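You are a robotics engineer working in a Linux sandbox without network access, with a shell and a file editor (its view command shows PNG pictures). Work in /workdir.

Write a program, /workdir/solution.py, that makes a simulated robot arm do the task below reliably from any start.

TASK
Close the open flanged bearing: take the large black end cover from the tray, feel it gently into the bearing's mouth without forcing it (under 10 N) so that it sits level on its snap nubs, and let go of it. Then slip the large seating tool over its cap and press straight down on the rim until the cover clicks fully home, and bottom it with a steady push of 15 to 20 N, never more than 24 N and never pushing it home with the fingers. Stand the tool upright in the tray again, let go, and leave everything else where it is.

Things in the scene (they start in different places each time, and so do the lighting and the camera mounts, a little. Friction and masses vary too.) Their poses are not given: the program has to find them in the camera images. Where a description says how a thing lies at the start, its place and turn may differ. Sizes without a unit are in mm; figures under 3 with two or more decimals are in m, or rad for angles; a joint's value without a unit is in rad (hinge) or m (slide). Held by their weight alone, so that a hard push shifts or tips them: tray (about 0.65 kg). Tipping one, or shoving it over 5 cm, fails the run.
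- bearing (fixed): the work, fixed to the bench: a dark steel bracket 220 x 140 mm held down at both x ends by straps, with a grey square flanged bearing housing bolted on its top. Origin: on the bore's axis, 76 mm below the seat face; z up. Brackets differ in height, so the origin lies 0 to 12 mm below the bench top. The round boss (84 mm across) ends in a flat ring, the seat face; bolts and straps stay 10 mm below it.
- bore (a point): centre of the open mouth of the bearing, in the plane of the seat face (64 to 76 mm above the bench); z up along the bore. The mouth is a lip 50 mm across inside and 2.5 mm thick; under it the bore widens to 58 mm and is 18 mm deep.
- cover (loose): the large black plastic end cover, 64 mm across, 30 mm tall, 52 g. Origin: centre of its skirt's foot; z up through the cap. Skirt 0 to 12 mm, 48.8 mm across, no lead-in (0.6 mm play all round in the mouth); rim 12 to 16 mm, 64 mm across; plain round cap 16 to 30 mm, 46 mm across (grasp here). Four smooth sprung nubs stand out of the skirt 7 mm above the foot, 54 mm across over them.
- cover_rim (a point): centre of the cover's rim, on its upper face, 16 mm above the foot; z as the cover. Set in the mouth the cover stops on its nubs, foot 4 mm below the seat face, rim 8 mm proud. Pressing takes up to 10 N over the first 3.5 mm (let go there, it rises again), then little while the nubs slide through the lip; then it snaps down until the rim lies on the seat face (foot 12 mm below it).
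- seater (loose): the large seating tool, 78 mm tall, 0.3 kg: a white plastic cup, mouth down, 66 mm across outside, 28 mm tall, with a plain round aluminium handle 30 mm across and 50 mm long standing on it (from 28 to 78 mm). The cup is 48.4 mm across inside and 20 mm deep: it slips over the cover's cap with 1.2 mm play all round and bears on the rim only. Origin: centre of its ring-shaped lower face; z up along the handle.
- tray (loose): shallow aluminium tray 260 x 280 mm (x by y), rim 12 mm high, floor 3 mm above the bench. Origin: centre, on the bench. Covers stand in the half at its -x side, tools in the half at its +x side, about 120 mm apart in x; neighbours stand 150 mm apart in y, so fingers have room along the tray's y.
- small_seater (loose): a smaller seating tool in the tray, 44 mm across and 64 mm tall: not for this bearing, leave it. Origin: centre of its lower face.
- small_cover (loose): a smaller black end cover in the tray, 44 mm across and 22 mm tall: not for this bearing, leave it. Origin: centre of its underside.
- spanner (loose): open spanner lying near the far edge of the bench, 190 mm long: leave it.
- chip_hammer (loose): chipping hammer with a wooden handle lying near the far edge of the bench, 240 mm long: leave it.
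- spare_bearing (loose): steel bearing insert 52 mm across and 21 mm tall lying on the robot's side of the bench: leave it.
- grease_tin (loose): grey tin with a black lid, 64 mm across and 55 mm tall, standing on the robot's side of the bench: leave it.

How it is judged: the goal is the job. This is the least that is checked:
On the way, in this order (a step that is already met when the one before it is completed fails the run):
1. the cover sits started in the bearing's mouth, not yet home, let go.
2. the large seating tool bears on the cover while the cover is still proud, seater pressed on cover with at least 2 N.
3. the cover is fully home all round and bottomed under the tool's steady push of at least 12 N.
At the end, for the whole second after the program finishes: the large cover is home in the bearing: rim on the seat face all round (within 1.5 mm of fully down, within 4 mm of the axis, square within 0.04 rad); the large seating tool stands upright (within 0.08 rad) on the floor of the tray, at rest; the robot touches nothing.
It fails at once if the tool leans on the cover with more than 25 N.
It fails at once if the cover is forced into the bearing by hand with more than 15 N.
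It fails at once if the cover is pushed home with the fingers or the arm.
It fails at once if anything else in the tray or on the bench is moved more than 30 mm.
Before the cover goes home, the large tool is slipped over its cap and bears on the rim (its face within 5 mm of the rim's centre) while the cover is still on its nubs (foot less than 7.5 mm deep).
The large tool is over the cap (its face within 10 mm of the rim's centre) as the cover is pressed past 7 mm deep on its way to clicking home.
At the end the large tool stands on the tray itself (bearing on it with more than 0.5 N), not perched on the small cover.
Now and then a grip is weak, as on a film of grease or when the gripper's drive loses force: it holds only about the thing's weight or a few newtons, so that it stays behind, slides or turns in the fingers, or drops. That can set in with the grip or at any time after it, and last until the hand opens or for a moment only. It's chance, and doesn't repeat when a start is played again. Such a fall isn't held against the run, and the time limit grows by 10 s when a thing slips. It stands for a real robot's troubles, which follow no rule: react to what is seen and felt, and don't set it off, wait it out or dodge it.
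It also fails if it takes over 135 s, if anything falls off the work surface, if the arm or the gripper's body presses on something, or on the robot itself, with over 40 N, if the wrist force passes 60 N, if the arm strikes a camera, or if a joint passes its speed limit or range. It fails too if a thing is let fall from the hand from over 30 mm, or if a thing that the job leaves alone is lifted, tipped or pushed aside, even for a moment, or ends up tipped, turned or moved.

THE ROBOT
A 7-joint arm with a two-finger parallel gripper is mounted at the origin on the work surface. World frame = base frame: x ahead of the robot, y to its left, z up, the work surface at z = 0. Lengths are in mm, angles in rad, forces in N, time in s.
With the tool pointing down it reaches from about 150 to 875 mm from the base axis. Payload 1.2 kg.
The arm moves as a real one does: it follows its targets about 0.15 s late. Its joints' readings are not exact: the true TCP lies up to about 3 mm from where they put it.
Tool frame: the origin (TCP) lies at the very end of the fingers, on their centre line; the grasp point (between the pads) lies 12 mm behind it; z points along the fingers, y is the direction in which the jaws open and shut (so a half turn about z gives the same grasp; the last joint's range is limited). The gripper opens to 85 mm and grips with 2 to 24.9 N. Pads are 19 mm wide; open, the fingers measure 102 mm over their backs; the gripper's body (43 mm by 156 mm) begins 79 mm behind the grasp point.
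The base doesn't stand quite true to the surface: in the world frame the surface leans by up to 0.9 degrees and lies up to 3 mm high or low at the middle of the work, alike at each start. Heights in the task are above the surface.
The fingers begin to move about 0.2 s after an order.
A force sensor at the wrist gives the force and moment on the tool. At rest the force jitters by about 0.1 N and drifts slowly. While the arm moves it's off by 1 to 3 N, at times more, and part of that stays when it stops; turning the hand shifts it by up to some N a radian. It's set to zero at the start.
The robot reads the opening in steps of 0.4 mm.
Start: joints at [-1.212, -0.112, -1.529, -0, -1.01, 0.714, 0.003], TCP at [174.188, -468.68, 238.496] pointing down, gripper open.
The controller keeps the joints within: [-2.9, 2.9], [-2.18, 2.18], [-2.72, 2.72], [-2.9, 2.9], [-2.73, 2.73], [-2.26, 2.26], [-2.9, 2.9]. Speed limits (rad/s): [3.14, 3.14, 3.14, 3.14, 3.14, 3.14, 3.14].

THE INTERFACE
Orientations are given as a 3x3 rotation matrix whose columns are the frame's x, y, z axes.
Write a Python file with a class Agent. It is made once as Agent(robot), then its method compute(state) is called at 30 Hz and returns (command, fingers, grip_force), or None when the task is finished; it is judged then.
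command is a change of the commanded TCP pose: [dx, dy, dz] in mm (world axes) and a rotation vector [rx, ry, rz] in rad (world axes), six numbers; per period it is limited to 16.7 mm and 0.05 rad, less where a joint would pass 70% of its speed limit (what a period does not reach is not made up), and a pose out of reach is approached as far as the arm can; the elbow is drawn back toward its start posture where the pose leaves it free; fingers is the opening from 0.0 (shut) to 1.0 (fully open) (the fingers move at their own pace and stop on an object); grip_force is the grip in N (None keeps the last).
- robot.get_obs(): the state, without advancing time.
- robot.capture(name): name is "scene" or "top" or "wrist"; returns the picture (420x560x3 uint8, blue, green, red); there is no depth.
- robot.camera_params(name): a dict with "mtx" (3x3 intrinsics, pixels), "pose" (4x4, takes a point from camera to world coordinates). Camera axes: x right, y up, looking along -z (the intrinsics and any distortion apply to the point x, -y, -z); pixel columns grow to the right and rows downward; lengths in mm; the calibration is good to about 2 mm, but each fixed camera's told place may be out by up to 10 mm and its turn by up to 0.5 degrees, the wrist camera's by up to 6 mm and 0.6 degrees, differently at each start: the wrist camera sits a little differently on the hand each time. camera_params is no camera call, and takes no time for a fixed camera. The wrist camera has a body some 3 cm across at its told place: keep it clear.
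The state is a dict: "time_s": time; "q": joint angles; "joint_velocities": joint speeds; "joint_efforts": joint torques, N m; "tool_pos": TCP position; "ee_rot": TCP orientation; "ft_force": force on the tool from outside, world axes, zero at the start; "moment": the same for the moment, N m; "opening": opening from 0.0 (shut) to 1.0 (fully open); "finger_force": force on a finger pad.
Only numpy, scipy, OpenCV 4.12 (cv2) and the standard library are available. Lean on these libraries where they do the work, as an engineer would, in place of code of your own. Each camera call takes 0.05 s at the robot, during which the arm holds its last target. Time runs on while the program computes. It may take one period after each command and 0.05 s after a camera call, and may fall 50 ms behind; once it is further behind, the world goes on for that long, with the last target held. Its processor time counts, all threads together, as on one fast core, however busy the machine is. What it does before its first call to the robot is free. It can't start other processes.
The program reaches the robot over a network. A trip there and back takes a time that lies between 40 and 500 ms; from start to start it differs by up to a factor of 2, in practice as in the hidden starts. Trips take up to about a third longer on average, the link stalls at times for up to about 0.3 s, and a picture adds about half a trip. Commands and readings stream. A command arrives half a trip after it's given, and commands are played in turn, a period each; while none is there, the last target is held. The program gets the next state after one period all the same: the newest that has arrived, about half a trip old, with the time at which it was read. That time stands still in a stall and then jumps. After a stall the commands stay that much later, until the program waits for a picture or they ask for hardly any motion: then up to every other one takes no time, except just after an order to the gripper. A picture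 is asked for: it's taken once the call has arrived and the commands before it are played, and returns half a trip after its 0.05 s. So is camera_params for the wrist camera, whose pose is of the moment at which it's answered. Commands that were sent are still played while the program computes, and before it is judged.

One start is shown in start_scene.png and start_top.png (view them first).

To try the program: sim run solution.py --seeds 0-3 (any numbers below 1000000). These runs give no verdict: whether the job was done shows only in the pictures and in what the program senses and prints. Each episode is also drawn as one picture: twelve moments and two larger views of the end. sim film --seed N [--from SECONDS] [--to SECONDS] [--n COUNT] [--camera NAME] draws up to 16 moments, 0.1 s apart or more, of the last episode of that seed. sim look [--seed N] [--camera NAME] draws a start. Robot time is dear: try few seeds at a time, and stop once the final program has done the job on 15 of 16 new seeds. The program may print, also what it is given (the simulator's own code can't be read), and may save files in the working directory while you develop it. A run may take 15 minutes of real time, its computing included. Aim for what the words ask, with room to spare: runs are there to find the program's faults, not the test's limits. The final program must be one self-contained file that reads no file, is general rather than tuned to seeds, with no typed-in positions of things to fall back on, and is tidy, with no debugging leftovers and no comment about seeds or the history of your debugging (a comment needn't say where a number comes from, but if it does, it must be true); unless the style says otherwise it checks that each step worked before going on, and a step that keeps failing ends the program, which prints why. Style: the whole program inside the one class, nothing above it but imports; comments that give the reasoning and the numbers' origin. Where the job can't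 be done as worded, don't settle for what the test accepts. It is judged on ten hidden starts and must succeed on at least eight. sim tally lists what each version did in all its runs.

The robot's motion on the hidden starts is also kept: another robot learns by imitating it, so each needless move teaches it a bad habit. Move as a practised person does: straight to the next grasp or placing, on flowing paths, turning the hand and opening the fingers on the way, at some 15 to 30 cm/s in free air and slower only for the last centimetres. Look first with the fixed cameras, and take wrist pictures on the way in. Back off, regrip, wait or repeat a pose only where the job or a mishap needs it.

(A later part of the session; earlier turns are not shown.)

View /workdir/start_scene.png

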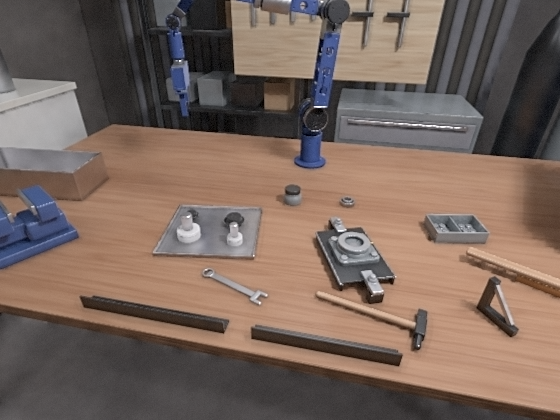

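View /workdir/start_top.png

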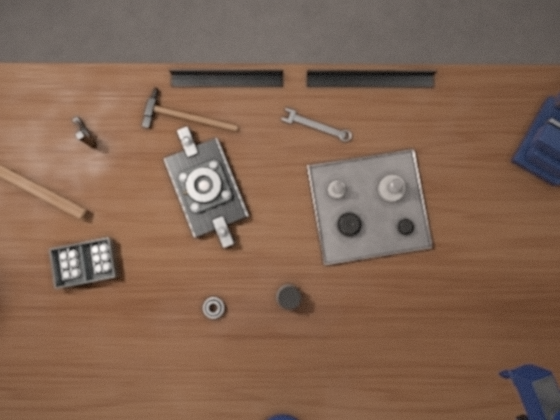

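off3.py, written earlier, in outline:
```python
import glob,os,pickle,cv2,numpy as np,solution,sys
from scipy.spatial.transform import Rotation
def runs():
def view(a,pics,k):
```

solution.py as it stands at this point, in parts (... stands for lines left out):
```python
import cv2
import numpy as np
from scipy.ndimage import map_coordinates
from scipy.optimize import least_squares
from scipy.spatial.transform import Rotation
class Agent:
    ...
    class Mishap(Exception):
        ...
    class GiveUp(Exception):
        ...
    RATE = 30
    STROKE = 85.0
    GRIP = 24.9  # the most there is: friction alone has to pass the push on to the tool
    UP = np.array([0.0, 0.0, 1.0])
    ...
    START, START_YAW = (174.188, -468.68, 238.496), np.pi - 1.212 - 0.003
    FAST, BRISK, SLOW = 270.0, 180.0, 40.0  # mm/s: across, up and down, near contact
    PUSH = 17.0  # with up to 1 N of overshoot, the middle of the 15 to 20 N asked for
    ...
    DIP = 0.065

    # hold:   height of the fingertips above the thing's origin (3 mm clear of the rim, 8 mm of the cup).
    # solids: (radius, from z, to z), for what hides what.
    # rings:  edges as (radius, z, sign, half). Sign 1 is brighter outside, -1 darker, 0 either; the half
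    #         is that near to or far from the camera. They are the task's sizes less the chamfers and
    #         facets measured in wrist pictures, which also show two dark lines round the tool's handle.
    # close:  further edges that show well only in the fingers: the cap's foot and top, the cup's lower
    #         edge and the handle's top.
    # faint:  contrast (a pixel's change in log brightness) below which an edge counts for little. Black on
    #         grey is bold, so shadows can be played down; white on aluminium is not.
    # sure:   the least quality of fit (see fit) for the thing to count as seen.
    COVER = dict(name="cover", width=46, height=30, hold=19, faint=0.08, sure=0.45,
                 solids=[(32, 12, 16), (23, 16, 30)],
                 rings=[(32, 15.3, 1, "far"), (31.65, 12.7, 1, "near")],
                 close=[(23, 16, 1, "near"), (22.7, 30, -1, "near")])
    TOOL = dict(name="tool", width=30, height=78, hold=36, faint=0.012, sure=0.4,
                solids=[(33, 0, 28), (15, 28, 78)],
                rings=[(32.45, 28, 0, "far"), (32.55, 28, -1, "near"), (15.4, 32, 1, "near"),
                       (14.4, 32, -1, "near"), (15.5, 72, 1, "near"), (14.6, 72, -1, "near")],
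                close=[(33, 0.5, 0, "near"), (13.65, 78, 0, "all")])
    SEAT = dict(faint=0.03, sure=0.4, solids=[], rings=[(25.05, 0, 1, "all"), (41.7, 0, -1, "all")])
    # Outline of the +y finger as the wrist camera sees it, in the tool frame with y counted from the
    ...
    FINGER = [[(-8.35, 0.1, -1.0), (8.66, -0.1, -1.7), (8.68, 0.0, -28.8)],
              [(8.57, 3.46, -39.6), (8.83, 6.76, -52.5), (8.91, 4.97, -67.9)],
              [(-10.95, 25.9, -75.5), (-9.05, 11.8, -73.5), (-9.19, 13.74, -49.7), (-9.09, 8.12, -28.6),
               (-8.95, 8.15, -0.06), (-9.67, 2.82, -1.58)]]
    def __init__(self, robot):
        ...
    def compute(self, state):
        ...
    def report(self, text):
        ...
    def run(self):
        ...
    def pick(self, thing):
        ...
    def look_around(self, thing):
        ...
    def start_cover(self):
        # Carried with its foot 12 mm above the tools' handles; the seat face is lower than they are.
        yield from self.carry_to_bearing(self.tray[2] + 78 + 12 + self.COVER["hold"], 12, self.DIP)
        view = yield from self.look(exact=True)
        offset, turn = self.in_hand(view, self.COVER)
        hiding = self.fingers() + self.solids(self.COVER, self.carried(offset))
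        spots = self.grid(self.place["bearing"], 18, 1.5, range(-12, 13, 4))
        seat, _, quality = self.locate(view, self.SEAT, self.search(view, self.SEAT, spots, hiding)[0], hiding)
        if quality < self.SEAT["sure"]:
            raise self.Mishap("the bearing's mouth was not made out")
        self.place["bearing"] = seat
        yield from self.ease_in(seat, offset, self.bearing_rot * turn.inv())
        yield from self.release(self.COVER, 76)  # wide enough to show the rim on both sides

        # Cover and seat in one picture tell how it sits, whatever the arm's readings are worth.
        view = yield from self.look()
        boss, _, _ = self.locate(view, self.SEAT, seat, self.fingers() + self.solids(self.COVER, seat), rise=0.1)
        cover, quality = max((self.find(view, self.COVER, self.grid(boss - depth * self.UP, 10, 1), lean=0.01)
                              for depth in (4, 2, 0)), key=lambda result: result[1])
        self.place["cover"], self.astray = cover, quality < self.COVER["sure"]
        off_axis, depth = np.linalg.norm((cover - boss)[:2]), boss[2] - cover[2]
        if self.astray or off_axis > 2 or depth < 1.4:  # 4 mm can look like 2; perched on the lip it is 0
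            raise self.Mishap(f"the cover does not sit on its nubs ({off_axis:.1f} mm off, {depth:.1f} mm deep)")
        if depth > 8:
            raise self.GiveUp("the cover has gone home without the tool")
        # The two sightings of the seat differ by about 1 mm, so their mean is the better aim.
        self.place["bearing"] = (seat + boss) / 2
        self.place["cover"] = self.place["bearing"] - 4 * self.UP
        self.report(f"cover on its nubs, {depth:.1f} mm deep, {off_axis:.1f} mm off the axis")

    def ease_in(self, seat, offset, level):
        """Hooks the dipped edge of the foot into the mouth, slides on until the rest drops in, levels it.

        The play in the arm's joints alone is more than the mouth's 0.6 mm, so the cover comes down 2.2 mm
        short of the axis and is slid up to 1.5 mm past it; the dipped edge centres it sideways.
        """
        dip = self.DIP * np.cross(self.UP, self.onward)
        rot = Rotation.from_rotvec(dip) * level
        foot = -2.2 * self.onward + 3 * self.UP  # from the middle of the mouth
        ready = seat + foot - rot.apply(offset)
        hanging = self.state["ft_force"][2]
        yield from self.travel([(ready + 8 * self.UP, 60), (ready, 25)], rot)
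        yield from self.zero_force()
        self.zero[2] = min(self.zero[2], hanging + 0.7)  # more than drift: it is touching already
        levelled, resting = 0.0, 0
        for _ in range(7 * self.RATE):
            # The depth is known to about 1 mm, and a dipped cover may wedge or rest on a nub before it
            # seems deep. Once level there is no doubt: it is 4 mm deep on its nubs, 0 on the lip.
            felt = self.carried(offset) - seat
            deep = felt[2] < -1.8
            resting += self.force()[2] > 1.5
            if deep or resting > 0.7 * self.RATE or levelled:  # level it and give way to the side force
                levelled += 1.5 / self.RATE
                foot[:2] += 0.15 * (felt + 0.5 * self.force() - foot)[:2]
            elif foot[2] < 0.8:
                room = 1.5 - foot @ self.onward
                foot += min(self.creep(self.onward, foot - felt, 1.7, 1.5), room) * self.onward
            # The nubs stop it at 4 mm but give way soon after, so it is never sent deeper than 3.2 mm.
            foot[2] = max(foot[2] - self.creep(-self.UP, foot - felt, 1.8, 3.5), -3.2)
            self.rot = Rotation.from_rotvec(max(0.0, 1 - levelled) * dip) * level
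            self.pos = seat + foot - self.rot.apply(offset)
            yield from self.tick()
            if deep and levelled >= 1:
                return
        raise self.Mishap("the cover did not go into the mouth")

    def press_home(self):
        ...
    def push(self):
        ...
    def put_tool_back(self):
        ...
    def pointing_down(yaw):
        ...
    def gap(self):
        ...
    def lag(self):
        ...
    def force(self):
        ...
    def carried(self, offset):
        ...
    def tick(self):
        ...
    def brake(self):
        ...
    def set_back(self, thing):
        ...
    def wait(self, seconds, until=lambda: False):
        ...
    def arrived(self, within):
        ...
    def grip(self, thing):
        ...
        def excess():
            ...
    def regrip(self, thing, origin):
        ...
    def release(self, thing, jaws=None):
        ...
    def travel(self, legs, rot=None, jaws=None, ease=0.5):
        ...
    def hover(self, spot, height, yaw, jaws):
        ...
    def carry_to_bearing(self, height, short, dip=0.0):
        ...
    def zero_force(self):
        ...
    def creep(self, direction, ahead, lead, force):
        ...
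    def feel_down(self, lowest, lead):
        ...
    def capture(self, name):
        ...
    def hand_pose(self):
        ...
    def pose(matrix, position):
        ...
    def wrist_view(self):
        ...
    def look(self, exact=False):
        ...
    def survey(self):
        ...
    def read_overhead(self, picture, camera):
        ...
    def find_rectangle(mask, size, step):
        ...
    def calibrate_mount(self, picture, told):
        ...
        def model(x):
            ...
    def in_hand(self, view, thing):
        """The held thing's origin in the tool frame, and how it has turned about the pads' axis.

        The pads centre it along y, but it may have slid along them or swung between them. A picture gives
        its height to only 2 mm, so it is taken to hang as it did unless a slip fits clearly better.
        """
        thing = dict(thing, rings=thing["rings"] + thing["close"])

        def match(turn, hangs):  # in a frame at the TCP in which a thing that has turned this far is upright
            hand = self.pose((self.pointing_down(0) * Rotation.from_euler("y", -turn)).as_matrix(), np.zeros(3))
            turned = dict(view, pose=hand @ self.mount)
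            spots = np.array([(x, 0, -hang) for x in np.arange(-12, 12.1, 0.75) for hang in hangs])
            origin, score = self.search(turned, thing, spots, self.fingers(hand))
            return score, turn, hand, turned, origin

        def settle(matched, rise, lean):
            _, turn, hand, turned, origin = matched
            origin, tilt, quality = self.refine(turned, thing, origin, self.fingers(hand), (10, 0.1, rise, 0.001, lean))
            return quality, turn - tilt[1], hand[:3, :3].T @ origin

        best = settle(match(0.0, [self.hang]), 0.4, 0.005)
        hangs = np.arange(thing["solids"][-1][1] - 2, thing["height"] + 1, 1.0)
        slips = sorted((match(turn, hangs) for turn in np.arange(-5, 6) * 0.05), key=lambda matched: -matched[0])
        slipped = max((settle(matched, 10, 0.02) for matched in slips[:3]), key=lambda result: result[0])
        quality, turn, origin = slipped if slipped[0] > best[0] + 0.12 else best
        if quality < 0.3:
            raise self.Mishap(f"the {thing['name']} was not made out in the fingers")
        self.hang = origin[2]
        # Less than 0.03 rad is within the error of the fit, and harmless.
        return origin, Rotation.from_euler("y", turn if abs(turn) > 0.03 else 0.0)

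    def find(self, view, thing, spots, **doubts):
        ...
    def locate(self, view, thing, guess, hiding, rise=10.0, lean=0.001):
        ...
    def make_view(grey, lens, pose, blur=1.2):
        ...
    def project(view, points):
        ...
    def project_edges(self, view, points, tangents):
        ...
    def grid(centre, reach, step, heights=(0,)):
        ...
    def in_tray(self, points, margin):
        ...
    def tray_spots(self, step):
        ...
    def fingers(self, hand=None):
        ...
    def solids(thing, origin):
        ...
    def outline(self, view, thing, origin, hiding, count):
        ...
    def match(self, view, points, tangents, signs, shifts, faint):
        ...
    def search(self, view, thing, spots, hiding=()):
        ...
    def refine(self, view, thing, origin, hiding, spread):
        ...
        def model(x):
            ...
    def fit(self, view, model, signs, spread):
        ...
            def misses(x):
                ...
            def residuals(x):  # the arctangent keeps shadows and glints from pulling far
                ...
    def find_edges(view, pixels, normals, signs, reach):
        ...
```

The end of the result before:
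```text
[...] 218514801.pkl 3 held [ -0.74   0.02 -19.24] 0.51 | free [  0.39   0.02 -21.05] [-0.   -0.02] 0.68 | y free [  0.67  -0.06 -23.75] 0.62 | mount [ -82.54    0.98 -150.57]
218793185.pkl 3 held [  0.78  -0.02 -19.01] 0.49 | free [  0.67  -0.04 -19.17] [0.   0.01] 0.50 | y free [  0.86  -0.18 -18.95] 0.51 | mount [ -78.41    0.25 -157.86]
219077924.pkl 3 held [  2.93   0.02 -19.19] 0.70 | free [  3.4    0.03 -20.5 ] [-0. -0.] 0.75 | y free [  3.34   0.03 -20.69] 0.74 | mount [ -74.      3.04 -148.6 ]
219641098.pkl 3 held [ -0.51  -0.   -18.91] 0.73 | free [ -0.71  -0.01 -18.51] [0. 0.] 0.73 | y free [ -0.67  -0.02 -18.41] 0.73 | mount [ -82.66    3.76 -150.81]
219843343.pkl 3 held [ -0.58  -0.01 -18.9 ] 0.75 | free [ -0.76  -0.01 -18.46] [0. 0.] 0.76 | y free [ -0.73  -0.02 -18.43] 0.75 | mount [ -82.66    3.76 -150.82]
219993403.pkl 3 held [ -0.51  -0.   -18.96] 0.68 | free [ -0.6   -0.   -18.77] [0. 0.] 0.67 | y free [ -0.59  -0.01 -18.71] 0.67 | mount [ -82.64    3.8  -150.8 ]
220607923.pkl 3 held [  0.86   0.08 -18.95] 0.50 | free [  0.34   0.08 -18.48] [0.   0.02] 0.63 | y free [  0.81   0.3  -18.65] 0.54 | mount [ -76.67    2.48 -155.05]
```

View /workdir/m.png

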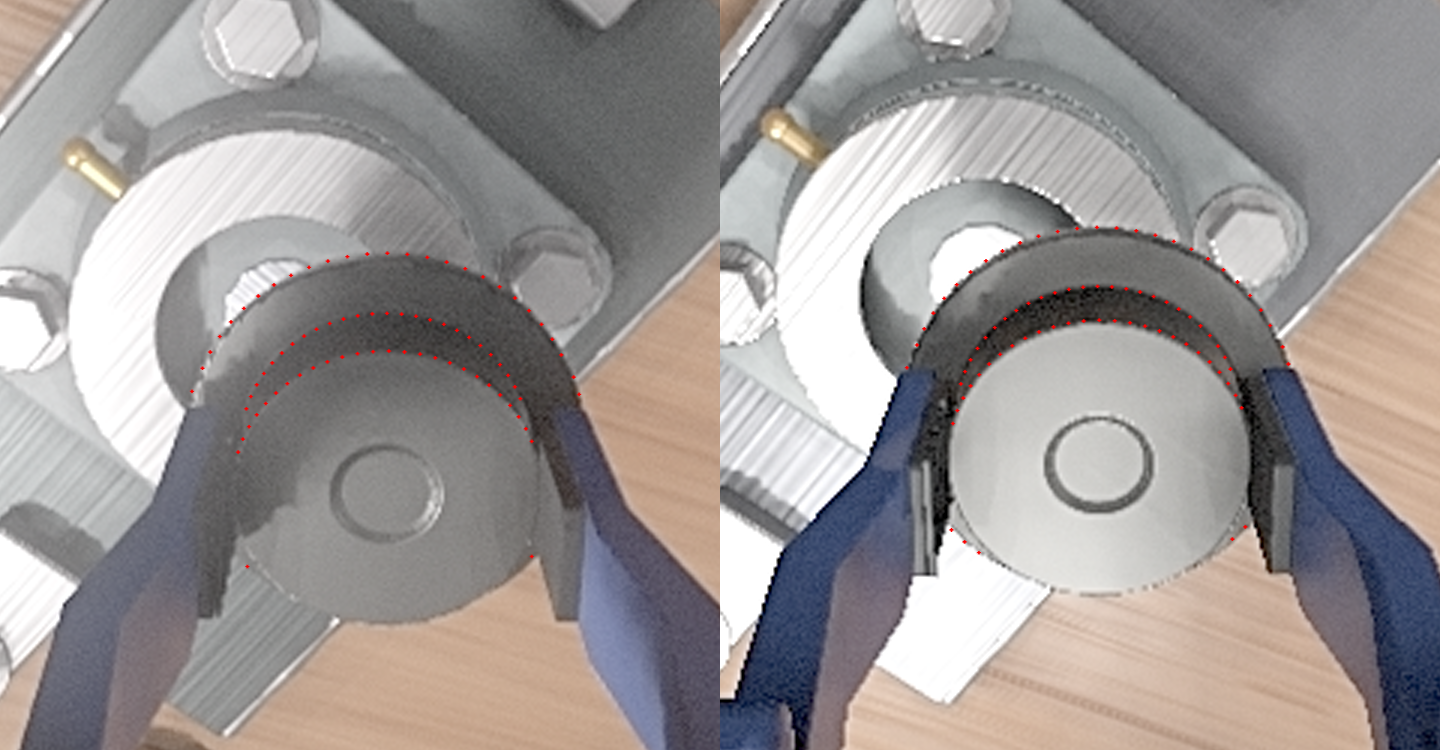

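```bash
cd /workdir && cat > off4.py <<'E'
from off3 import *
from scipy.ndimage import map_coordinates
rows=[];rows2=[]
for fn,a,log,pics,fits in runs():
    S=[f for f in fits if 'name' not in f[3] or f[3].get('name','s')[0]=='s']
    if len(S)>1 and abs(pics[S[1][0]][2]['opening']*85-76)<1:
        s0,s1=S[0][6][0],S[1][6][0]; r=np.hypot(*s0[:2]); on=np.cross([0,0,1],s0)/r
        print(fn[-13:],'r %.0f'%r,'second-first: onward %.2f radial %.2f z %.2f'%((s1-s0)@on,(s1-s0)[:2]@s0[:2]/r,(s1-s0)[2]))
    # radial profiles of cap top, in the tray picture and in the hand
    for which,k in ((rows,2),(rows2,[k for k in range(len(pics)) if 44<pics[k][2]['opening']*85<47][0])):
        v=view(a,pics,k)
        if k==2: o=fits[0][6][0]
        else:
            thing=dict(A.COVER,rings=A.COVER['rings']+A.COVER['close'])
            hand=a.pose(a.pointing_down(0).as_matrix(),np.zeros(3)); v=dict(v,pose=hand@a.mount); F=a.fingers(hand)
            o,_=a.search(v,thing,np.array([(x,0,-19) for x in np.arange(-12,12.1,.75)]),F); o=a.refine(v,thing,o,F,(10,.1,.4,.001,.005))[0]
        c=v['pose'][:3,3]-o; a0=np.arctan2(c[1],c[0])
        R,T=np.meshgrid(np.arange(0,28,.1),a0+np.linspace(-np.pi/2,3*np.pi/2,90))
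        P=np.dstack([R*np.cos(T),R*np.sin(T),R*0+30])+o
        g=map_coordinates(v['grey'],a.project(v,P).transpose(2,0,1)[::-1],order=1)
        g=np.clip(128+np.gradient(np.log(g+20),axis=1)*5000,0,255).astype(np.uint8)
        g=cv2.cvtColor(g,cv2.COLOR_GRAY2BGR); g[::6,[50,100,230]]=(0,0,255); which.append(g)
I=np.vstack([np.hstack(rows[k:k+6]) for k in range(0,24,6)]+[np.hstack(rows2[k:k+6]) for k in range(0,24,6)])
cv2.imwrite('m.png',I)
E
python3 off4.py
```

View /workdir/m.png

```text
217306482.pkl r 484 second-first: onward 0.69 radial -0.12 z -0.00
217309237.pkl r 671 second-first: onward 0.87 radial -0.70 z -0.00
217339037.pkl r 603 second-first: onward -1.91 radial -0.03 z 0.00
217339434.pkl r 567 second-first: onward -1.32 radial -0.32 z 0.01
217591075.pkl r 533 second-first: onward 0.45 radial -0.55 z 0.00
217596990.pkl r 671 second-first: onward 1.04 radial -0.58 z -0.01
217597348.pkl r 689 second-first: onward -1.51 radial -0.35 z 0.02
217676673.pkl r 678 second-first: onward 0.96 radial -0.39 z -0.01
217733604.pkl r 588 second-first: onward -1.42 radial 0.01 z 0.01
217739282.pkl r 506 second-first: onward 1.75 radial -0.11 z -0.02
218300962.pkl r 689 second-first: onward -2.06 radial 0.18 z 0.02
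218514801.pkl r 588 second-first: onward -1.28 radial 0.19 z 0.01
218793185.pkl r 594 second-first: onward 0.55 radial -0.27 z -0.00
219077924.pkl r 625 second-first: onward -0.93 radial -0.19 z 0.01
219641098.pkl r 531 second-first: onward -1.51 radial 0.30 z 0.01
219843343.pkl r 531 second-first: onward -1.26 radial 0.26 z 0.00
219993403.pkl r 531 second-first: onward -1.07 radial 0.32 z 0.01
220607923.pkl r 633 second-first: onward -2.68 radial -0.18 z 0.03
```

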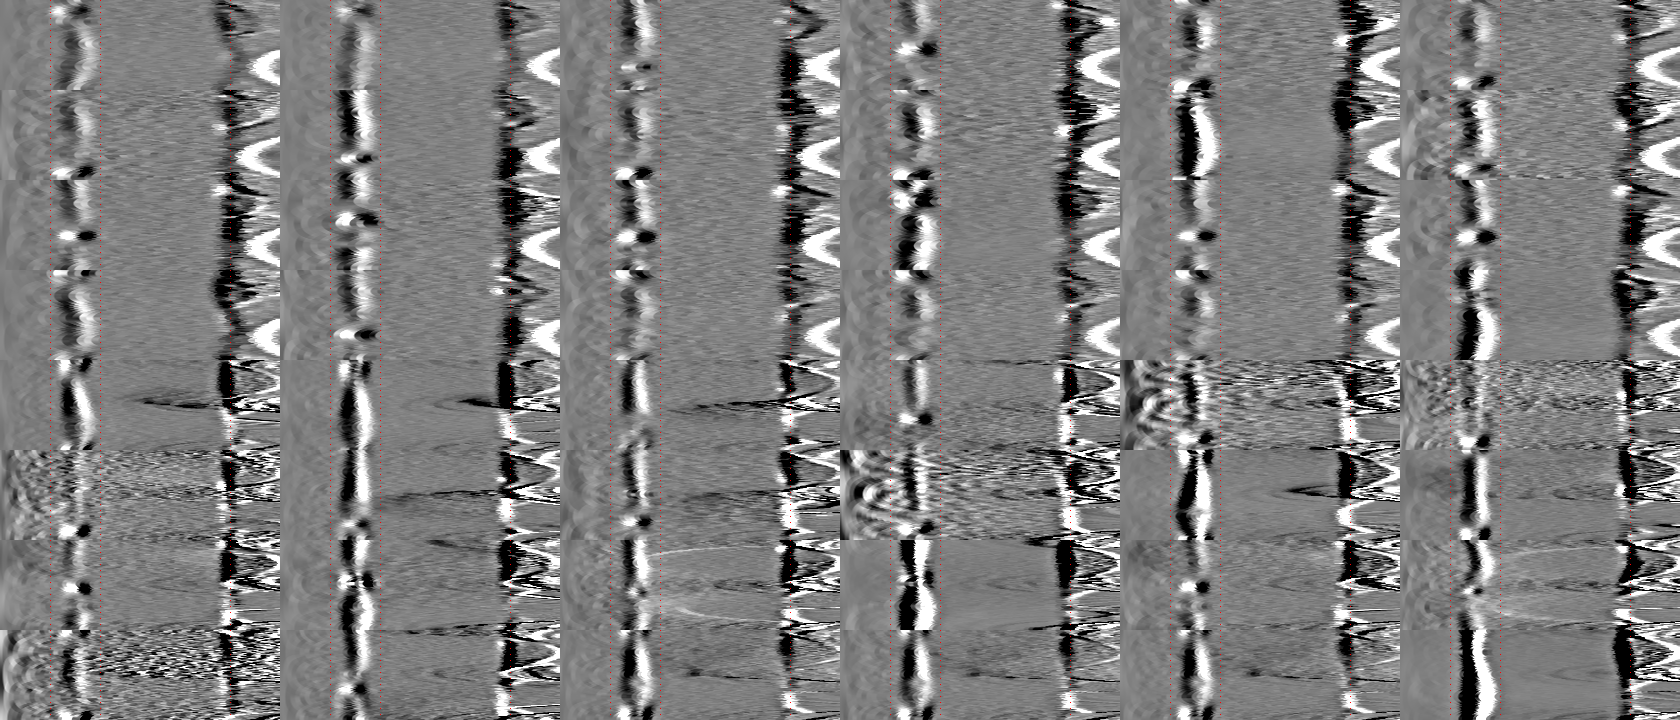

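```bash
cd /workdir && cat > off5.py <<'E'
from off3 import *
base=A.COVER['rings']+A.COVER['close']
V={'old':base,'far+':base+[(22.7,30,1,'far')],'far0':base+[(22.7,30,0,'far')],
   'far0+c':base+[(22.7,30,0,'far'),(8.4,30,1,'all')],'far0+cc':base+[(22.7,30,0,'far'),(8.4,30,1,'all'),(6.9,30,-1,'all')]}
data=[]
for fn,a,log,pics,fits in runs():
    for k in range(len(pics)):
        if pics[k][0]=='wrist' and 44<pics[k][2]['opening']*85<47: data.append((fn,a,pics,k))
for name,rings in V.items():
    R=[]
    for fn,a,pics,k in data:
        v=view(a,pics,k); thing=dict(A.COVER,rings=rings)
        def match(turn,hangs):
            hand=a.pose((a.pointing_down(0)*Rotation.from_euler('y',-turn)).as_matrix(),np.zeros(3)); t=dict(v,pose=hand@a.mount)
            o,s=a.search(t,thing,np.array([(x,0,-h) for x in np.arange(-12,12.1,.75) for h in hangs]),a.fingers(hand)); return s,turn,hand,t,o
        def settle(m,rise,lean):
            _,turn,hand,t,o=m; o,tilt,q=a.refine(t,thing,o,a.fingers(hand),(10,.1,rise,.001,lean)); return q,turn-tilt[1],hand[:3,:3].T@o
        b=settle(match(0,[19]),.4,.005)
        sl=sorted((match(t,np.arange(14,31,1.)) for t in np.arange(-5,6)*.05),key=lambda m:-m[0])
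        f=max((settle(m,10,.02) for m in sl[:3]),key=lambda r:r[0])
        R.append((b[0],f[0]-b[0],f[2][2],f[1],b[2][0],f[2][0]))
    R=np.array(R); print(name)
    for n,c in zip(('q held','gain','hang','turn','x held','x free'),R.T): print('  %-6s'%n,c,'mean %.2f sd %.2f'%(c.mean(),c.std()))
E
python3 off5.py
```

```text
old
  q held [0.7  0.66 0.62 0.69 0.53 0.55 0.58 0.59 0.64 0.61 0.53 0.58 0.65 0.72 0.58 0.68 0.51 0.69 0.51 0.49 0.7  0.73 0.75 0.68 0.5 ] mean 0.62 sd 0.08
  gain   [ 0.01  0.09  0.01  0.03  0.06  0.1   0.02  0.03  0.    0.01  0.05  0.05  0.    0.01  0.    0.01  0.1   0.08  0.18  0.01  0.03 -0.    0.   -0.    0.22] mean 0.04 sd 0.06
  hang   [18.3  21.85 18.94 19.11 15.07 19.2  19.83 20.04 19.   18.49 15.07 22.91 19.35 18.35 19.01 19.09 20.28 20.44 21.11 19.16 20.32 18.53 18.48 18.77 22.15] mean 19.31 sd 1.74
  turn   [-0.01 -0.04  0.    0.02  0.05  0.03  0.02  0.01  0.01  0.    0.05 -0.04 -0.    0.    0.    0.01 -0.03  0.01  0.03 -0.01  0.01 -0.   -0.   -0.   -0.06] mean 0.00 sd 0.02
  x held [ 0.24  1.53  0.25 -0.14  0.06  0.2  -0.59 -0.74 -0.66 -0.8   0.14  0.23  0.23 -0.23 -0.47 -0.17  0.76 -0.   -0.74  0.78  2.93 -0.51 -0.58 -0.51  0.86] mean 0.08 sd 0.82
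  x free [-0.1   1.49  0.24  0.5  -0.14  1.    0.16 -0.25 -0.54 -0.92 -0.07  0.22  0.26 -0.4  -0.47 -0.01  0.49  0.6   0.62  0.66  3.37 -0.71 -0.75 -0.6   0.46] mean 0.20 sd 0.86
far+
  q held [0.64 0.61 0.59 0.69 0.57 0.57 0.52 0.53 0.63 0.59 0.56 0.54 0.52 0.69 0.47 0.61 0.44 0.56 0.43 0.45 0.6  0.64 0.67 0.6  0.47] mean 0.57 sd 0.07
  gain   [ 0.01  0.03  0.    0.04  0.04  0.09  0.08  0.07  0.01  0.03  0.06  0.03  0.03  0.   -0.01  0.01  0.07  0.13  0.17  0.05  0.07  0.    0.   -0.    0.12] mean 0.04 sd 0.04
  hang   [18.01 18.76 19.02 19.73 18.81 19.19 20.65 20.37 19.14 18.23 18.58 19.68 20.13 18.79 17.31 18.86 17.45 21.04 21.24 20.18 20.51 18.42 18.48 18.54 17.22] mean 19.13 sd 1.10
  turn   [-0.02 -0.02  0.    0.01  0.02  0.03  0.01  0.01  0.01  0.    0.02 -0.01 -0.01 -0.    0.    0.01 -0.01  0.01  0.03 -0.01  0.   -0.   -0.   -0.   -0.02] mean 0.00 sd 0.01
  x held [ 0.24  1.54  0.25 -0.11  0.05  0.19 -0.6  -0.73 -0.66 -0.83  0.14  0.18  0.23 -0.23 -0.47 -0.16  0.84  0.01 -0.73  0.73  2.97 -0.52 -0.59 -0.52  1.3 ] mean 0.10 sd 0.85
  x free [-0.47  1.04  0.26  0.38  0.31  1.02  0.03 -0.16 -0.52 -1.01  0.36  0.25  0.4  -0.29 -1.   -0.04  0.    0.74  0.67  0.95  3.4  -0.74 -0.75 -0.65  0.14] mean 0.17 sd 0.89
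far0
  q held [0.65 0.63 0.62 0.68 0.56 0.56 0.53 0.54 0.65 0.63 0.54 0.55 0.56 0.67 0.53 0.63 0.5  0.6  0.48 0.42 0.67 0.68 0.71 0.63 0.53] mean 0.59 sd 0.07
  gain   [ 0.02  0.03  0.01  0.03  0.05  0.11  0.04  0.03  0.01  0.02  0.05  0.03  0.03  0.    0.02  0.    0.03  0.07  0.17  0.1   0.05  0.   -0.01  0.    0.13] mean 0.04 sd 0.04
  hang   [18.12 18.71 18.76 19.92 18.98 19.16 20.43 20.23 19.03 18.21 18.51 19.7  20.   18.57 17.65 18.58 18.05 20.72 21.17 17.38 20.28 18.16 18.31 18.28 19.19] mean 19.04 sd 0.99
  turn   [-0.01 -0.02  0.    0.02  0.03  0.03  0.    0.01  0.01  0.    0.02 -0.   -0.02 -0.    0.    0.01 -0.01  0.01  0.03 -0.    0.01 -0.   -0.01 -0.   -0.04] mean 0.00 sd 0.02
  x held [ 0.23  1.54  0.24 -0.12  0.05  0.18 -0.59 -0.74 -0.68 -0.84  0.13  0.19  0.23 -0.25 -0.47 -0.18  0.82 -0.03 -0.72  0.82  2.98 -0.54 -0.59 -0.53  0.83] mean 0.08 sd 0.83
  x free [-0.17  1.05  0.18  0.74  0.74  1.01 -0.07 -0.22 -0.57 -1.02  0.33  0.28  0.12 -0.37 -0.8  -0.12  0.26  0.63  0.64  0.25  3.34 -0.8  -1.03 -0.73  0.1 ] mean 0.15 sd 0.88
far0+c
  q held [0.62 0.63 0.53 0.51 0.5  0.49 0.42 0.44 0.63 0.57 0.53 0.57 0.55 0.54 0.55 0.61 0.58 0.51 0.52 0.42 0.55 0.65 0.66 0.62 0.56] mean 0.55 sd 0.07
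  gain   [ 0.03  0.03  0.01  0.01  0.03  0.06  0.07  0.08  0.    0.01  0.02  0.02  0.03  0.    0.02 -0.    0.03  0.04  0.08  0.05  0.04  0.01  0.    0.01  0.12] mean 0.03 sd 0.03
  hang   [17.98 18.69 18.36 19.83 18.99 19.18 20.54 20.49 18.83 18.09 18.49 19.66 19.74 18.66 18.08 18.79 18.23 20.86 20.93 19.65 20.24 18.22 18.26 18.35 18.74] mean 19.12 sd 0.92
  turn   [-0.02 -0.02 -0.01  0.02  0.03  0.03  0.    0.01 -0.   -0.01  0.01 -0.01 -0.01 -0.01 -0.01  0.   -0.02  0.01  0.02 -0.03 -0.   -0.01 -0.01 -0.   -0.05] mean -0.00 sd 0.02
  x held [ 0.24  1.56  0.26 -0.14  0.05  0.18 -0.6  -0.73 -0.68 -0.82  0.13  0.27  0.24 -0.23 -0.46 -0.17  0.94 -0.05 -0.69  0.76  2.98 -0.54 -0.61 -0.53  1.23] mean 0.10 sd 0.85
  x free [-0.51  1.   -0.16  0.63  0.67  1.   -0.04 -0.13 -0.79 -1.25  0.22  0.2   0.18 -0.62 -0.95 -0.17  0.26  0.63  0.23  0.15  3.19 -0.87 -0.94 -0.81 -0.22] mean 0.04 sd 0.89
far0+cc
  q held [0.61 0.61 0.55 0.56 0.49 0.46 0.41 0.42 0.62 0.53 0.52 0.54 0.58 0.55 0.51 0.64 0.55 0.55 0.51 0.42 0.57 0.62 0.62 0.6  0.55] mean 0.54 sd 0.06
  gain   [ 0.01  0.    0.    0.    0.02  0.05 -0.02 -0.05  0.    0.    0.01  0.01  0.03  0.02  0.   -0.    0.03  0.02  0.09  0.02  0.02  0.   -0.    0.    0.1 ] mean 0.01 sd 0.03
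  hang   [18.13 19.08 18.62 19.15 18.67 19.09 13.1  12.88 18.98 18.24 18.53 20.4  19.84 18.61 18.71 18.82 18.94 20.69 21.29 19.62 20.14 18.42 18.39 18.56 19.31] mean 18.65 sd 1.84
  turn   [-0.01 -0.02 -0.02 -0.    0.01  0.03  0.04  0.04 -0.   -0.    0.02  0.01 -0.01 -0.01 -0.    0.   -0.03  0.    0.03 -0.04 -0.   -0.   -0.   -0.   -0.04] mean -0.00 sd 0.02
  x held [ 0.23  1.56  0.26 -0.14  0.06  0.19 -0.61 -0.73 -0.67 -0.79  0.13  0.2   0.24 -0.23 -0.43 -0.16  0.87 -0.06 -0.74  0.83  2.98 -0.56 -0.62 -0.54  1.07] mean 0.09 sd 0.84
  x free [-0.22  1.2  -0.32 -0.1   0.16  0.89 -1.63 -1.86 -0.68 -1.07  0.45  0.85  0.18 -0.68 -0.63 -0.15 -0.06  0.54  0.65  0.12  3.18 -0.76 -0.83 -0.68  0.18] mean -0.05 sd 0.99
```

```bash
cd /workdir && cat > off6.py <<'E'
from off3 import *
import time
base=A.COVER['rings']; cl=A.COVER['close']
V={'rim':base,'all':base+cl+[(22.7,30,0,'far')],'top':base+[(22.7,30,-1,'near'),(22.7,30,0,'far')],'top+c':base+[(22.7,30,-1,'near'),(22.7,30,0,'far'),(8.4,30,1,'all')]}
data=[]
for fn,a,log,pics,fits in runs():
    for f in fits:
        if f[3].get('name','s')[0]=='s' and abs(pics[f[0]][2]['opening']*85-76)<1: data.append((fn,a,pics,f[0],f[6][0]))
ims=[]
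for name,rings in V.items():
    R=[]; t0=time.process_time()
    for fn,a,pics,k,boss in data:
        v=view(a,pics,k); thing=dict(A.COVER,rings=rings)
        o,tilt,q=max((a.locate(v,thing,boss-d*a.UP,a.fingers(),lean=LEAN) for d in (4,2,0) for LEAN in (0.01,)),key=lambda r:r[2])
        R.append((q,boss[2]-o[2],np.linalg.norm((o-boss)[:2]),np.linalg.norm(tilt)))
        if fn==data[-1][0]:
            p=a.outline(v,thing,o,a.fingers(),64)[0]; ims.append(draw(a,pics[k][1],v,[(o+p+np.cross([*tilt,0],p),(0,0,255))],z=2))
    R=np.array(R); print(name,(time.process_time()-t0)/len(data))
    for n,c in zip(('q','depth','off','tilt'),R.T): print('  %-6s'%n,c,'mean %.2f sd %.2f'%(c[:-1].mean(),c[:-1].std()))
cv2.imwrite('m.png',np.hstack(ims))
E
python3 off6.py
```

View /workdir/m.png

```text
rim 0.28418379688888895
  q      [0.74 0.76 0.74 0.81 0.87 0.8  0.8  0.79 0.81 0.89 0.86 0.87 0.79 0.83 0.79 0.8  0.78 0.6 ] mean 0.81 sd 0.04
  depth  [4.3  4.02 2.11 2.88 2.34 3.62 3.59 4.19 2.96 2.88 4.16 3.5  4.26 3.15 3.16 3.57 2.96 8.06] mean 3.39 sd 0.65
  off    [0.26 0.67 0.42 0.24 0.56 0.27 0.81 0.7  0.81 0.56 0.91 0.87 0.59 0.57 0.31 0.45 0.17 0.96] mean 0.54 sd 0.23
  tilt   [0.   0.01 0.   0.   0.   0.   0.   0.01 0.   0.   0.   0.   0.   0.   0.   0.   0.   0.  ] mean 0.00 sd 0.00
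all 0.33946398127777777
  q      [0.63 0.65 0.63 0.63 0.64 0.65 0.67 0.68 0.61 0.63 0.67 0.65 0.55 0.65 0.69 0.67 0.67 0.32] mean 0.64 sd 0.03
  depth  [3.99 3.67 1.93 2.95 2.38 3.37 3.46 3.95 3.12 2.86 3.99 3.62 3.98 2.94 3.   3.44 2.81 0.88] mean 3.26 sd 0.58
  off    [0.16 0.88 0.55 0.21 0.64 0.38 0.87 0.67 0.84 0.6  0.81 0.92 0.39 0.61 0.38 0.51 0.24 1.61] mean 0.57 sd 0.24
  tilt   [0.   0.01 0.01 0.01 0.01 0.02 0.01 0.   0.01 0.01 0.01 0.01 0.01 0.   0.01 0.   0.01 0.  ] mean 0.01 sd 0.00
top 0.3517538647777778
  q      [0.59 0.64 0.64 0.64 0.7  0.68 0.64 0.72 0.63 0.66 0.65 0.66 0.59 0.63 0.7  0.67 0.68 0.32] mean 0.65 sd 0.04
  depth  [3.87 3.77 2.01 2.92 2.57 3.51 3.57 4.2  3.08 2.99 4.16 3.65 4.05 2.96 3.1  3.48 2.87 0.93] mean 3.34 sd 0.58
  off    [0.28 0.77 0.46 0.23 0.47 0.27 0.84 0.7  0.84 0.52 0.88 0.92 0.47 0.61 0.34 0.5  0.19 1.43] mean 0.55 sd 0.23
  tilt   [0.01 0.01 0.01 0.01 0.   0.02 0.01 0.01 0.01 0.01 0.01 0.01 0.01 0.01 0.01 0.   0.01 0.  ] mean 0.01 sd 0.00
top+c 0.4102913213888889
  q      [0.49 0.64 0.57 0.53 0.67 0.59 0.57 0.68 0.57 0.68 0.58 0.59 0.54 0.53 0.65 0.6  0.63 0.38] mean 0.59 sd 0.05
  depth  [3.74 3.78 2.26 3.09 2.5  3.97 3.65 4.25 3.15 2.98 4.21 3.63 4.23 2.93 3.09 3.37 2.88 2.82] mean 3.39 sd 0.58
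  off    [0.4  0.74 0.34 0.21 0.56 0.34 0.83 0.69 0.83 0.57 0.89 0.9  0.56 0.64 0.36 0.54 0.21 2.86] mean 0.56 sd 0.22
  tilt   [0.01 0.02 0.   0.01 0.01 0.01 0.01 0.01 0.   0.02 0.01 0.   0.01 0.   0.01 0.   0.01 0.  ] mean 0.01 sd 0.00
```

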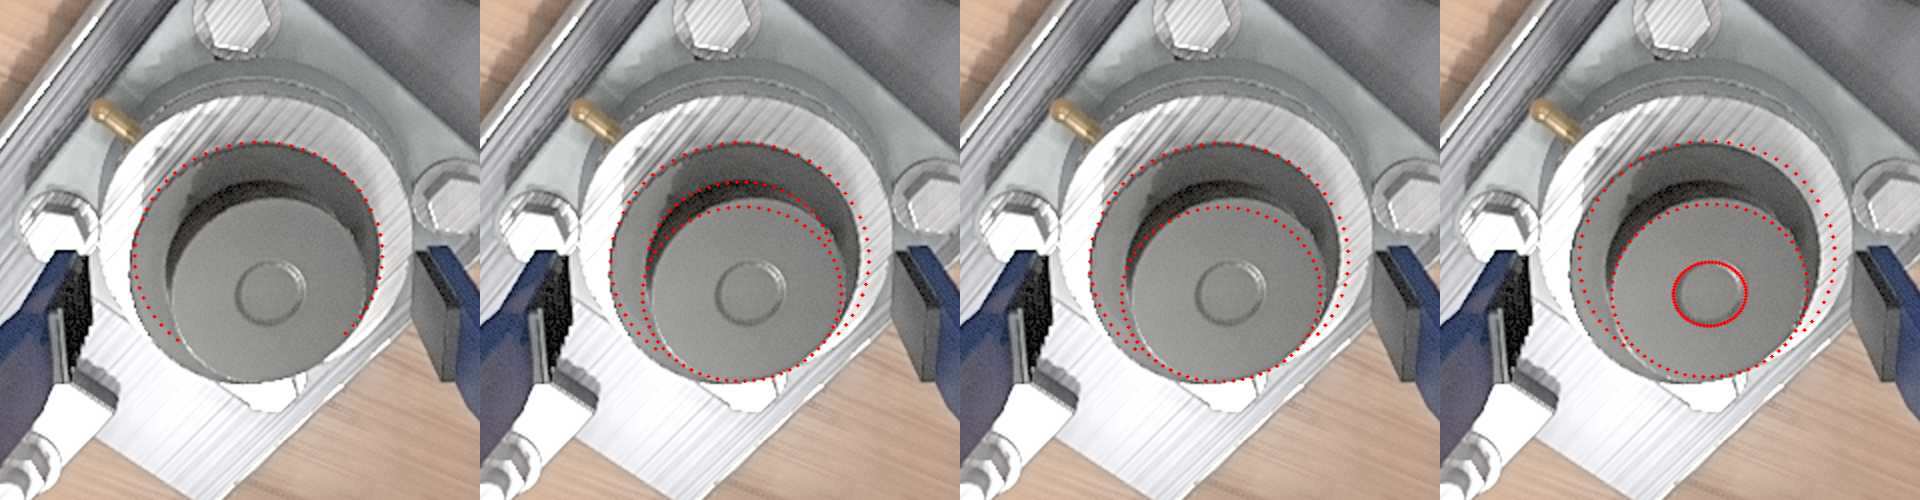

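```bash
cd /workdir && cp solution.py v_before200.py && python3 - <<'E'
s=open('solution.py').read()
def R(a,b):
    global s
    assert s.count(a)==1,a
    s=s.replace(a,b)
R("""    # close:  further edges that show well only in the fingers: the cap's foot and top, the cup's lower
    #         edge and the handle's top.
""","""    # close:  further edges that show well only between the fingers: the cap's foot and top, the cup's
    #         lower edge and the handle's top.
    # sway:   the error of a swing in the fingers as measured from these edges.
""")
R("""hold=19, faint=0.08, sure=0.45,""","""hold=19, sway=0.05, faint=0.08, sure=0.45,""")
R("""hold=36, faint=0.012, sure=0.4,""","""hold=36, sway=0.03, faint=0.012, sure=0.4,""")
R("""close=[(23, 16, 1, "near"), (22.7, 30, -1, "near")])""","""close=[(23, 16, 1, "near"), (22.7, 30, -1, "near"), (22.7, 30, 0, "far")])""")
a=s.index("        cover, quality = max((self.find(view, self.COVER, self.grid(boss - depth")
b=s.index("        # The two sightings of the seat")
s=s[:a]+'''        cover, _, quality = max((self.locate(view, self.close_up(self.COVER), boss - depth * self.UP, self.fingers(),
                                             lean=0.01) for depth in (0, 4, 12)), key=lambda result: result[2])
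        off_axis, depth = np.linalg.norm((cover - boss)[:2]), boss[2] - cover[2]
        upright = quality > self.COVER["sure"]  # one that has tipped into the mouth fits badly
        if not upright or off_axis > 2 or depth < 1.4:  # 4 mm can look like 2; perched on the lip it is 0
            self.place["cover"] = boss + self.UP  # high enough for the fingers to clear a tipped rim
            yield from self.regrip(self.COVER, self.place["cover"])
            raise self.Mishap("the cover did not sit level on its nubs")
        if depth > 8:
            raise self.GiveUp("the cover has gone home without the tool")
'''+s[b:]
R("so the cover comes down 2.2 mm\n","so the cover comes down 3 mm\n")
R("foot = -2.2 * self.onward + 3 * self.UP","foot = -3 * self.onward + 3 * self.UP")
a=s.index("        levelled, resting = 0.0, 0")
b=s.index("                levelled += 1.5 / self.RATE")
s=s[:a]+'''        levelled, resting = 0.0, []
        for _ in range(8 * self.RATE):
            # The depth is known to 1 or 2 mm, so a dipped cover may wedge or stop on a nub before it seems
            # deep. Once level there is less doubt: it is 4 mm deep on its nubs, 0 on the lip.
            felt = self.carried(offset) - seat
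            resting = resting + [felt] if self.force()[2] > 1.5 else []
            stalled = len(resting) > self.RATE and np.linalg.norm(resting[-self.RATE] - felt) < 0.5
            if felt[2] < -1.8 or stalled or levelled:  # level it and give way to the side force
'''+s[b:]
R("            elif foot[2] < 0.8:\n","            elif foot[2] < 0.8 or resting:\n")
R("""            if deep and levelled >= 1:
                return
""","""            if levelled >= 1 and felt[2] < -1.2:
                return
            if levelled > 1 + 1.5 * (self.lag() + 0.5):
                break
""")
R("""        thing = dict(thing, rings=thing["rings"] + thing["close"])

""","""        thing = self.close_up(thing)

""")
R("""        # Less than 0.03 rad is within the error of the fit, and harmless.
        return origin, Rotation.from_euler("y", turn if abs(turn) > 0.03 else 0.0)
""","""        return origin, Rotation.from_euler("y", turn if abs(turn) > thing["sway"] else 0.0)

    @staticmethod
    def close_up(thing):
        return dict(thing, rings=thing["rings"] + thing["close"])
""")
# levelling counted in seconds
R("""        levelled, resting = 0.0, []""","""        levelling, resting = 0.0, []  # seconds since levelling began; places where it has borne on something""")
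R("or stalled or levelled:  # level","or stalled or levelling:  # level")
R("levelled += 1.5 / self.RATE","levelling += 1 / self.RATE")
R("max(0.0, 1 - levelled) * dip","max(0.0, 1 - levelling / 0.7) * dip")
R("""            if levelled >= 1 and felt[2] < -1.2:
                return
            if levelled > 1 + 1.5 * (self.lag() + 0.5):
""","""            if levelling > 0.7 and felt[2] < -1.2:
                return
            if levelling > 1.2 + self.lag():
""")
open('solution.py','w').write(s)
E
sed -n '/def start_cover/,/def press_home/p' solution.py; awk 'length>120' solution.py
cat > off7.py <<'E'
from off3 import *
R=[]
for fn,a,log,pics,fits in runs():
    for f in fits:
        if f[3].get('name','s')[0]=='s' and abs(pics[f[0]][2]['opening']*85-76)<1:
            v=view(a,pics,f[0]); boss=f[6][0]
            rs=[a.locate(v,a.close_up(A.COVER),boss-d*a.UP,a.fingers(),lean=.01) for d in (0,2,4,12)]
            print(fn[-13:],' '.join('%5.1f q%.2f |'%(boss[2]-r[0][2],r[2]) for r in rs))
E
python3 off7.py
```

```text
    def start_cover(self):
        # Carried with its foot 12 mm above the tools' handles; the seat face is lower than they are.
        yield from self.carry_to_bearing(self.tray[2] + 78 + 12 + self.COVER["hold"], 12, self.DIP)
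        view = yield from self.look(exact=True)
        offset, turn = self.in_hand(view, self.COVER)
        hiding = self.fingers() + self.solids(self.COVER, self.carried(offset))
        spots = self.grid(self.place["bearing"], 18, 1.5, range(-12, 13, 4))
        seat, _, quality = self.locate(view, self.SEAT, self.search(view, self.SEAT, spots, hiding)[0], hiding)
        if quality < self.SEAT["sure"]:
            raise self.Mishap("the bearing's mouth was not made out")
        self.place["bearing"] = seat
        yield from self.ease_in(seat, offset, self.bearing_rot * turn.inv())
        yield from self.release(self.COVER, 76)  # wide enough to show the rim on both sides

        # Cover and seat in one picture tell how it sits, whatever the arm's readings are worth.
        view = yield from self.look()
        boss, _, _ = self.locate(view, self.SEAT, seat, self.fingers() + self.solids(self.COVER, seat), rise=0.1)
        cover, _, quality = max((self.locate(view, self.close_up(self.COVER), boss - depth * self.UP, self.fingers(),
                                             lean=0.01) for depth in (0, 4, 12)), key=lambda result: result[2])
        off_axis, depth = np.linalg.norm((cover - boss)[:2]), boss[2] - cover[2]
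        upright = quality > self.COVER["sure"]  # one that has tipped into the mouth fits badly
        if not upright or off_axis > 2 or depth < 1.4:  # 4 mm can look like 2; perched on the lip it is 0
            self.place["cover"] = boss + self.UP  # high enough for the fingers to clear a tipped rim
            yield from self.regrip(self.COVER, self.place["cover"])
            raise self.Mishap("the cover did not sit level on its nubs")
        if depth > 8:
            raise self.GiveUp("the cover has gone home without the tool")
        # The two sightings of the seat differ by about 1 mm, so their mean is the better aim.
        self.place["bearing"] = (seat + boss) / 2
        self.place["cover"] = self.place["bearing"] - 4 * self.UP
        self.report(f"cover on its nubs, {depth:.1f} mm deep, {off_axis:.1f} mm off the axis")

    def ease_in(self, seat, offset, level):
        """Hooks the dipped edge of the foot into the mouth, slides on until the rest drops in, levels it.

        The play in the arm's joints alone is more than the mouth's 0.6 mm, so the cover comes down 3 mm
        short of the axis and is slid up to 1.5 mm past it; the dipped edge centres it sideways.
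        """
        dip = self.DIP * np.cross(self.UP, self.onward)
        rot = Rotation.from_rotvec(dip) * level
        foot = -3 * self.onward + 3 * self.UP  # from the middle of the mouth
        ready = seat + foot - rot.apply(offset)
        hanging = self.state["ft_force"][2]
        yield from self.travel([(ready + 8 * self.UP, 60), (ready, 25)], rot)
        yield from self.zero_force()
        self.zero[2] = min(self.zero[2], hanging + 0.7)  # more than drift: it is touching already
        levelling, resting = 0.0, []  # seconds since levelling began; places where it has borne on something
        for _ in range(8 * self.RATE):
            # The depth is known to 1 or 2 mm, so a dipped cover may wedge or stop on a nub before it seems
            # deep. Once level there is less doubt: it is 4 mm deep on its nubs, 0 on the lip.
            felt = self.carried(offset) - seat
            resting = resting + [felt] if self.force()[2] > 1.5 else []
            stalled = len(resting) > self.RATE and np.linalg.norm(resting[-self.RATE] - felt) < 0.5
            if felt[2] < -1.8 or stalled or levelling:  # level it and give way to the side force
                levelling += 1 / self.RATE
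                foot[:2] += 0.15 * (felt + 0.5 * self.force() - foot)[:2]
            elif foot[2] < 0.8 or resting:
                room = 1.5 - foot @ self.onward
                foot += min(self.creep(self.onward, foot - felt, 1.7, 1.5), room) * self.onward
            # The nubs stop it at 4 mm but give way soon after, so it is never sent deeper than 3.2 mm.
            foot[2] = max(foot[2] - self.creep(-self.UP, foot - felt, 1.8, 3.5), -3.2)
            self.rot = Rotation.from_rotvec(max(0.0, 1 - levelling / 0.7) * dip) * level
            self.pos = seat + foot - self.rot.apply(offset)
            yield from self.tick()
            if levelling > 0.7 and felt[2] < -1.2:
                return
            if levelling > 1.2 + self.lag():
                break
        raise self.Mishap("the cover did not go into the mouth")

    def press_home(self):
217306482.pkl   4.0 q0.62 |   4.0 q0.63 |   4.0 q0.63 |   4.0 q0.63 |
217309237.pkl   3.7 q0.65 |   3.7 q0.65 |   3.7 q0.65 |   3.7 q0.65 |
217339037.pkl   1.9 q0.63 |   1.9 q0.62 |   1.9 q0.62 |   2.0 q0.63 |
217339434.pkl   2.9 q0.62 |   2.9 q0.62 |   2.9 q0.63 |   2.9 q0.62 |
217591075.pkl   2.4 q0.64 |   2.4 q0.64 |   2.4 q0.64 |   2.4 q0.64 |
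217596990.pkl   3.4 q0.65 |   3.4 q0.65 |   3.4 q0.64 |   3.4 q0.65 |
217597348.pkl   3.5 q0.67 |   3.5 q0.66 |   3.5 q0.67 |   3.5 q0.67 |
217676673.pkl   4.0 q0.68 |   4.0 q0.67 |   4.0 q0.68 |   4.0 q0.68 |
217733604.pkl   3.1 q0.61 |   3.1 q0.61 |   3.1 q0.61 |   3.1 q0.61 |
217739282.pkl   2.9 q0.63 |   2.9 q0.62 |   2.9 q0.63 |   2.9 q0.63 |
218300962.pkl   4.0 q0.67 |   4.0 q0.67 |   4.0 q0.67 |   4.0 q0.67 |
218514801.pkl   3.6 q0.64 |   3.6 q0.64 |   3.6 q0.65 |   3.6 q0.65 |
218793185.pkl   2.9 q0.52 |   3.8 q0.54 |   4.0 q0.55 |   4.0 q0.55 |
219077924.pkl   2.9 q0.65 |   2.9 q0.65 |   2.9 q0.65 |   2.9 q0.66 |
219641098.pkl   3.0 q0.69 |   3.0 q0.69 |   3.0 q0.69 |   3.0 q0.68 |
219843343.pkl   3.4 q0.66 |   3.4 q0.66 |   3.4 q0.67 |   3.4 q0.66 |
219993403.pkl   2.8 q0.67 |   2.8 q0.67 |   2.8 q0.67 |   2.8 q0.67 |
220607923.pkl  -1.2 q0.30 |  -0.2 q0.29 |   0.9 q0.32 |   8.4 q0.35 |
```

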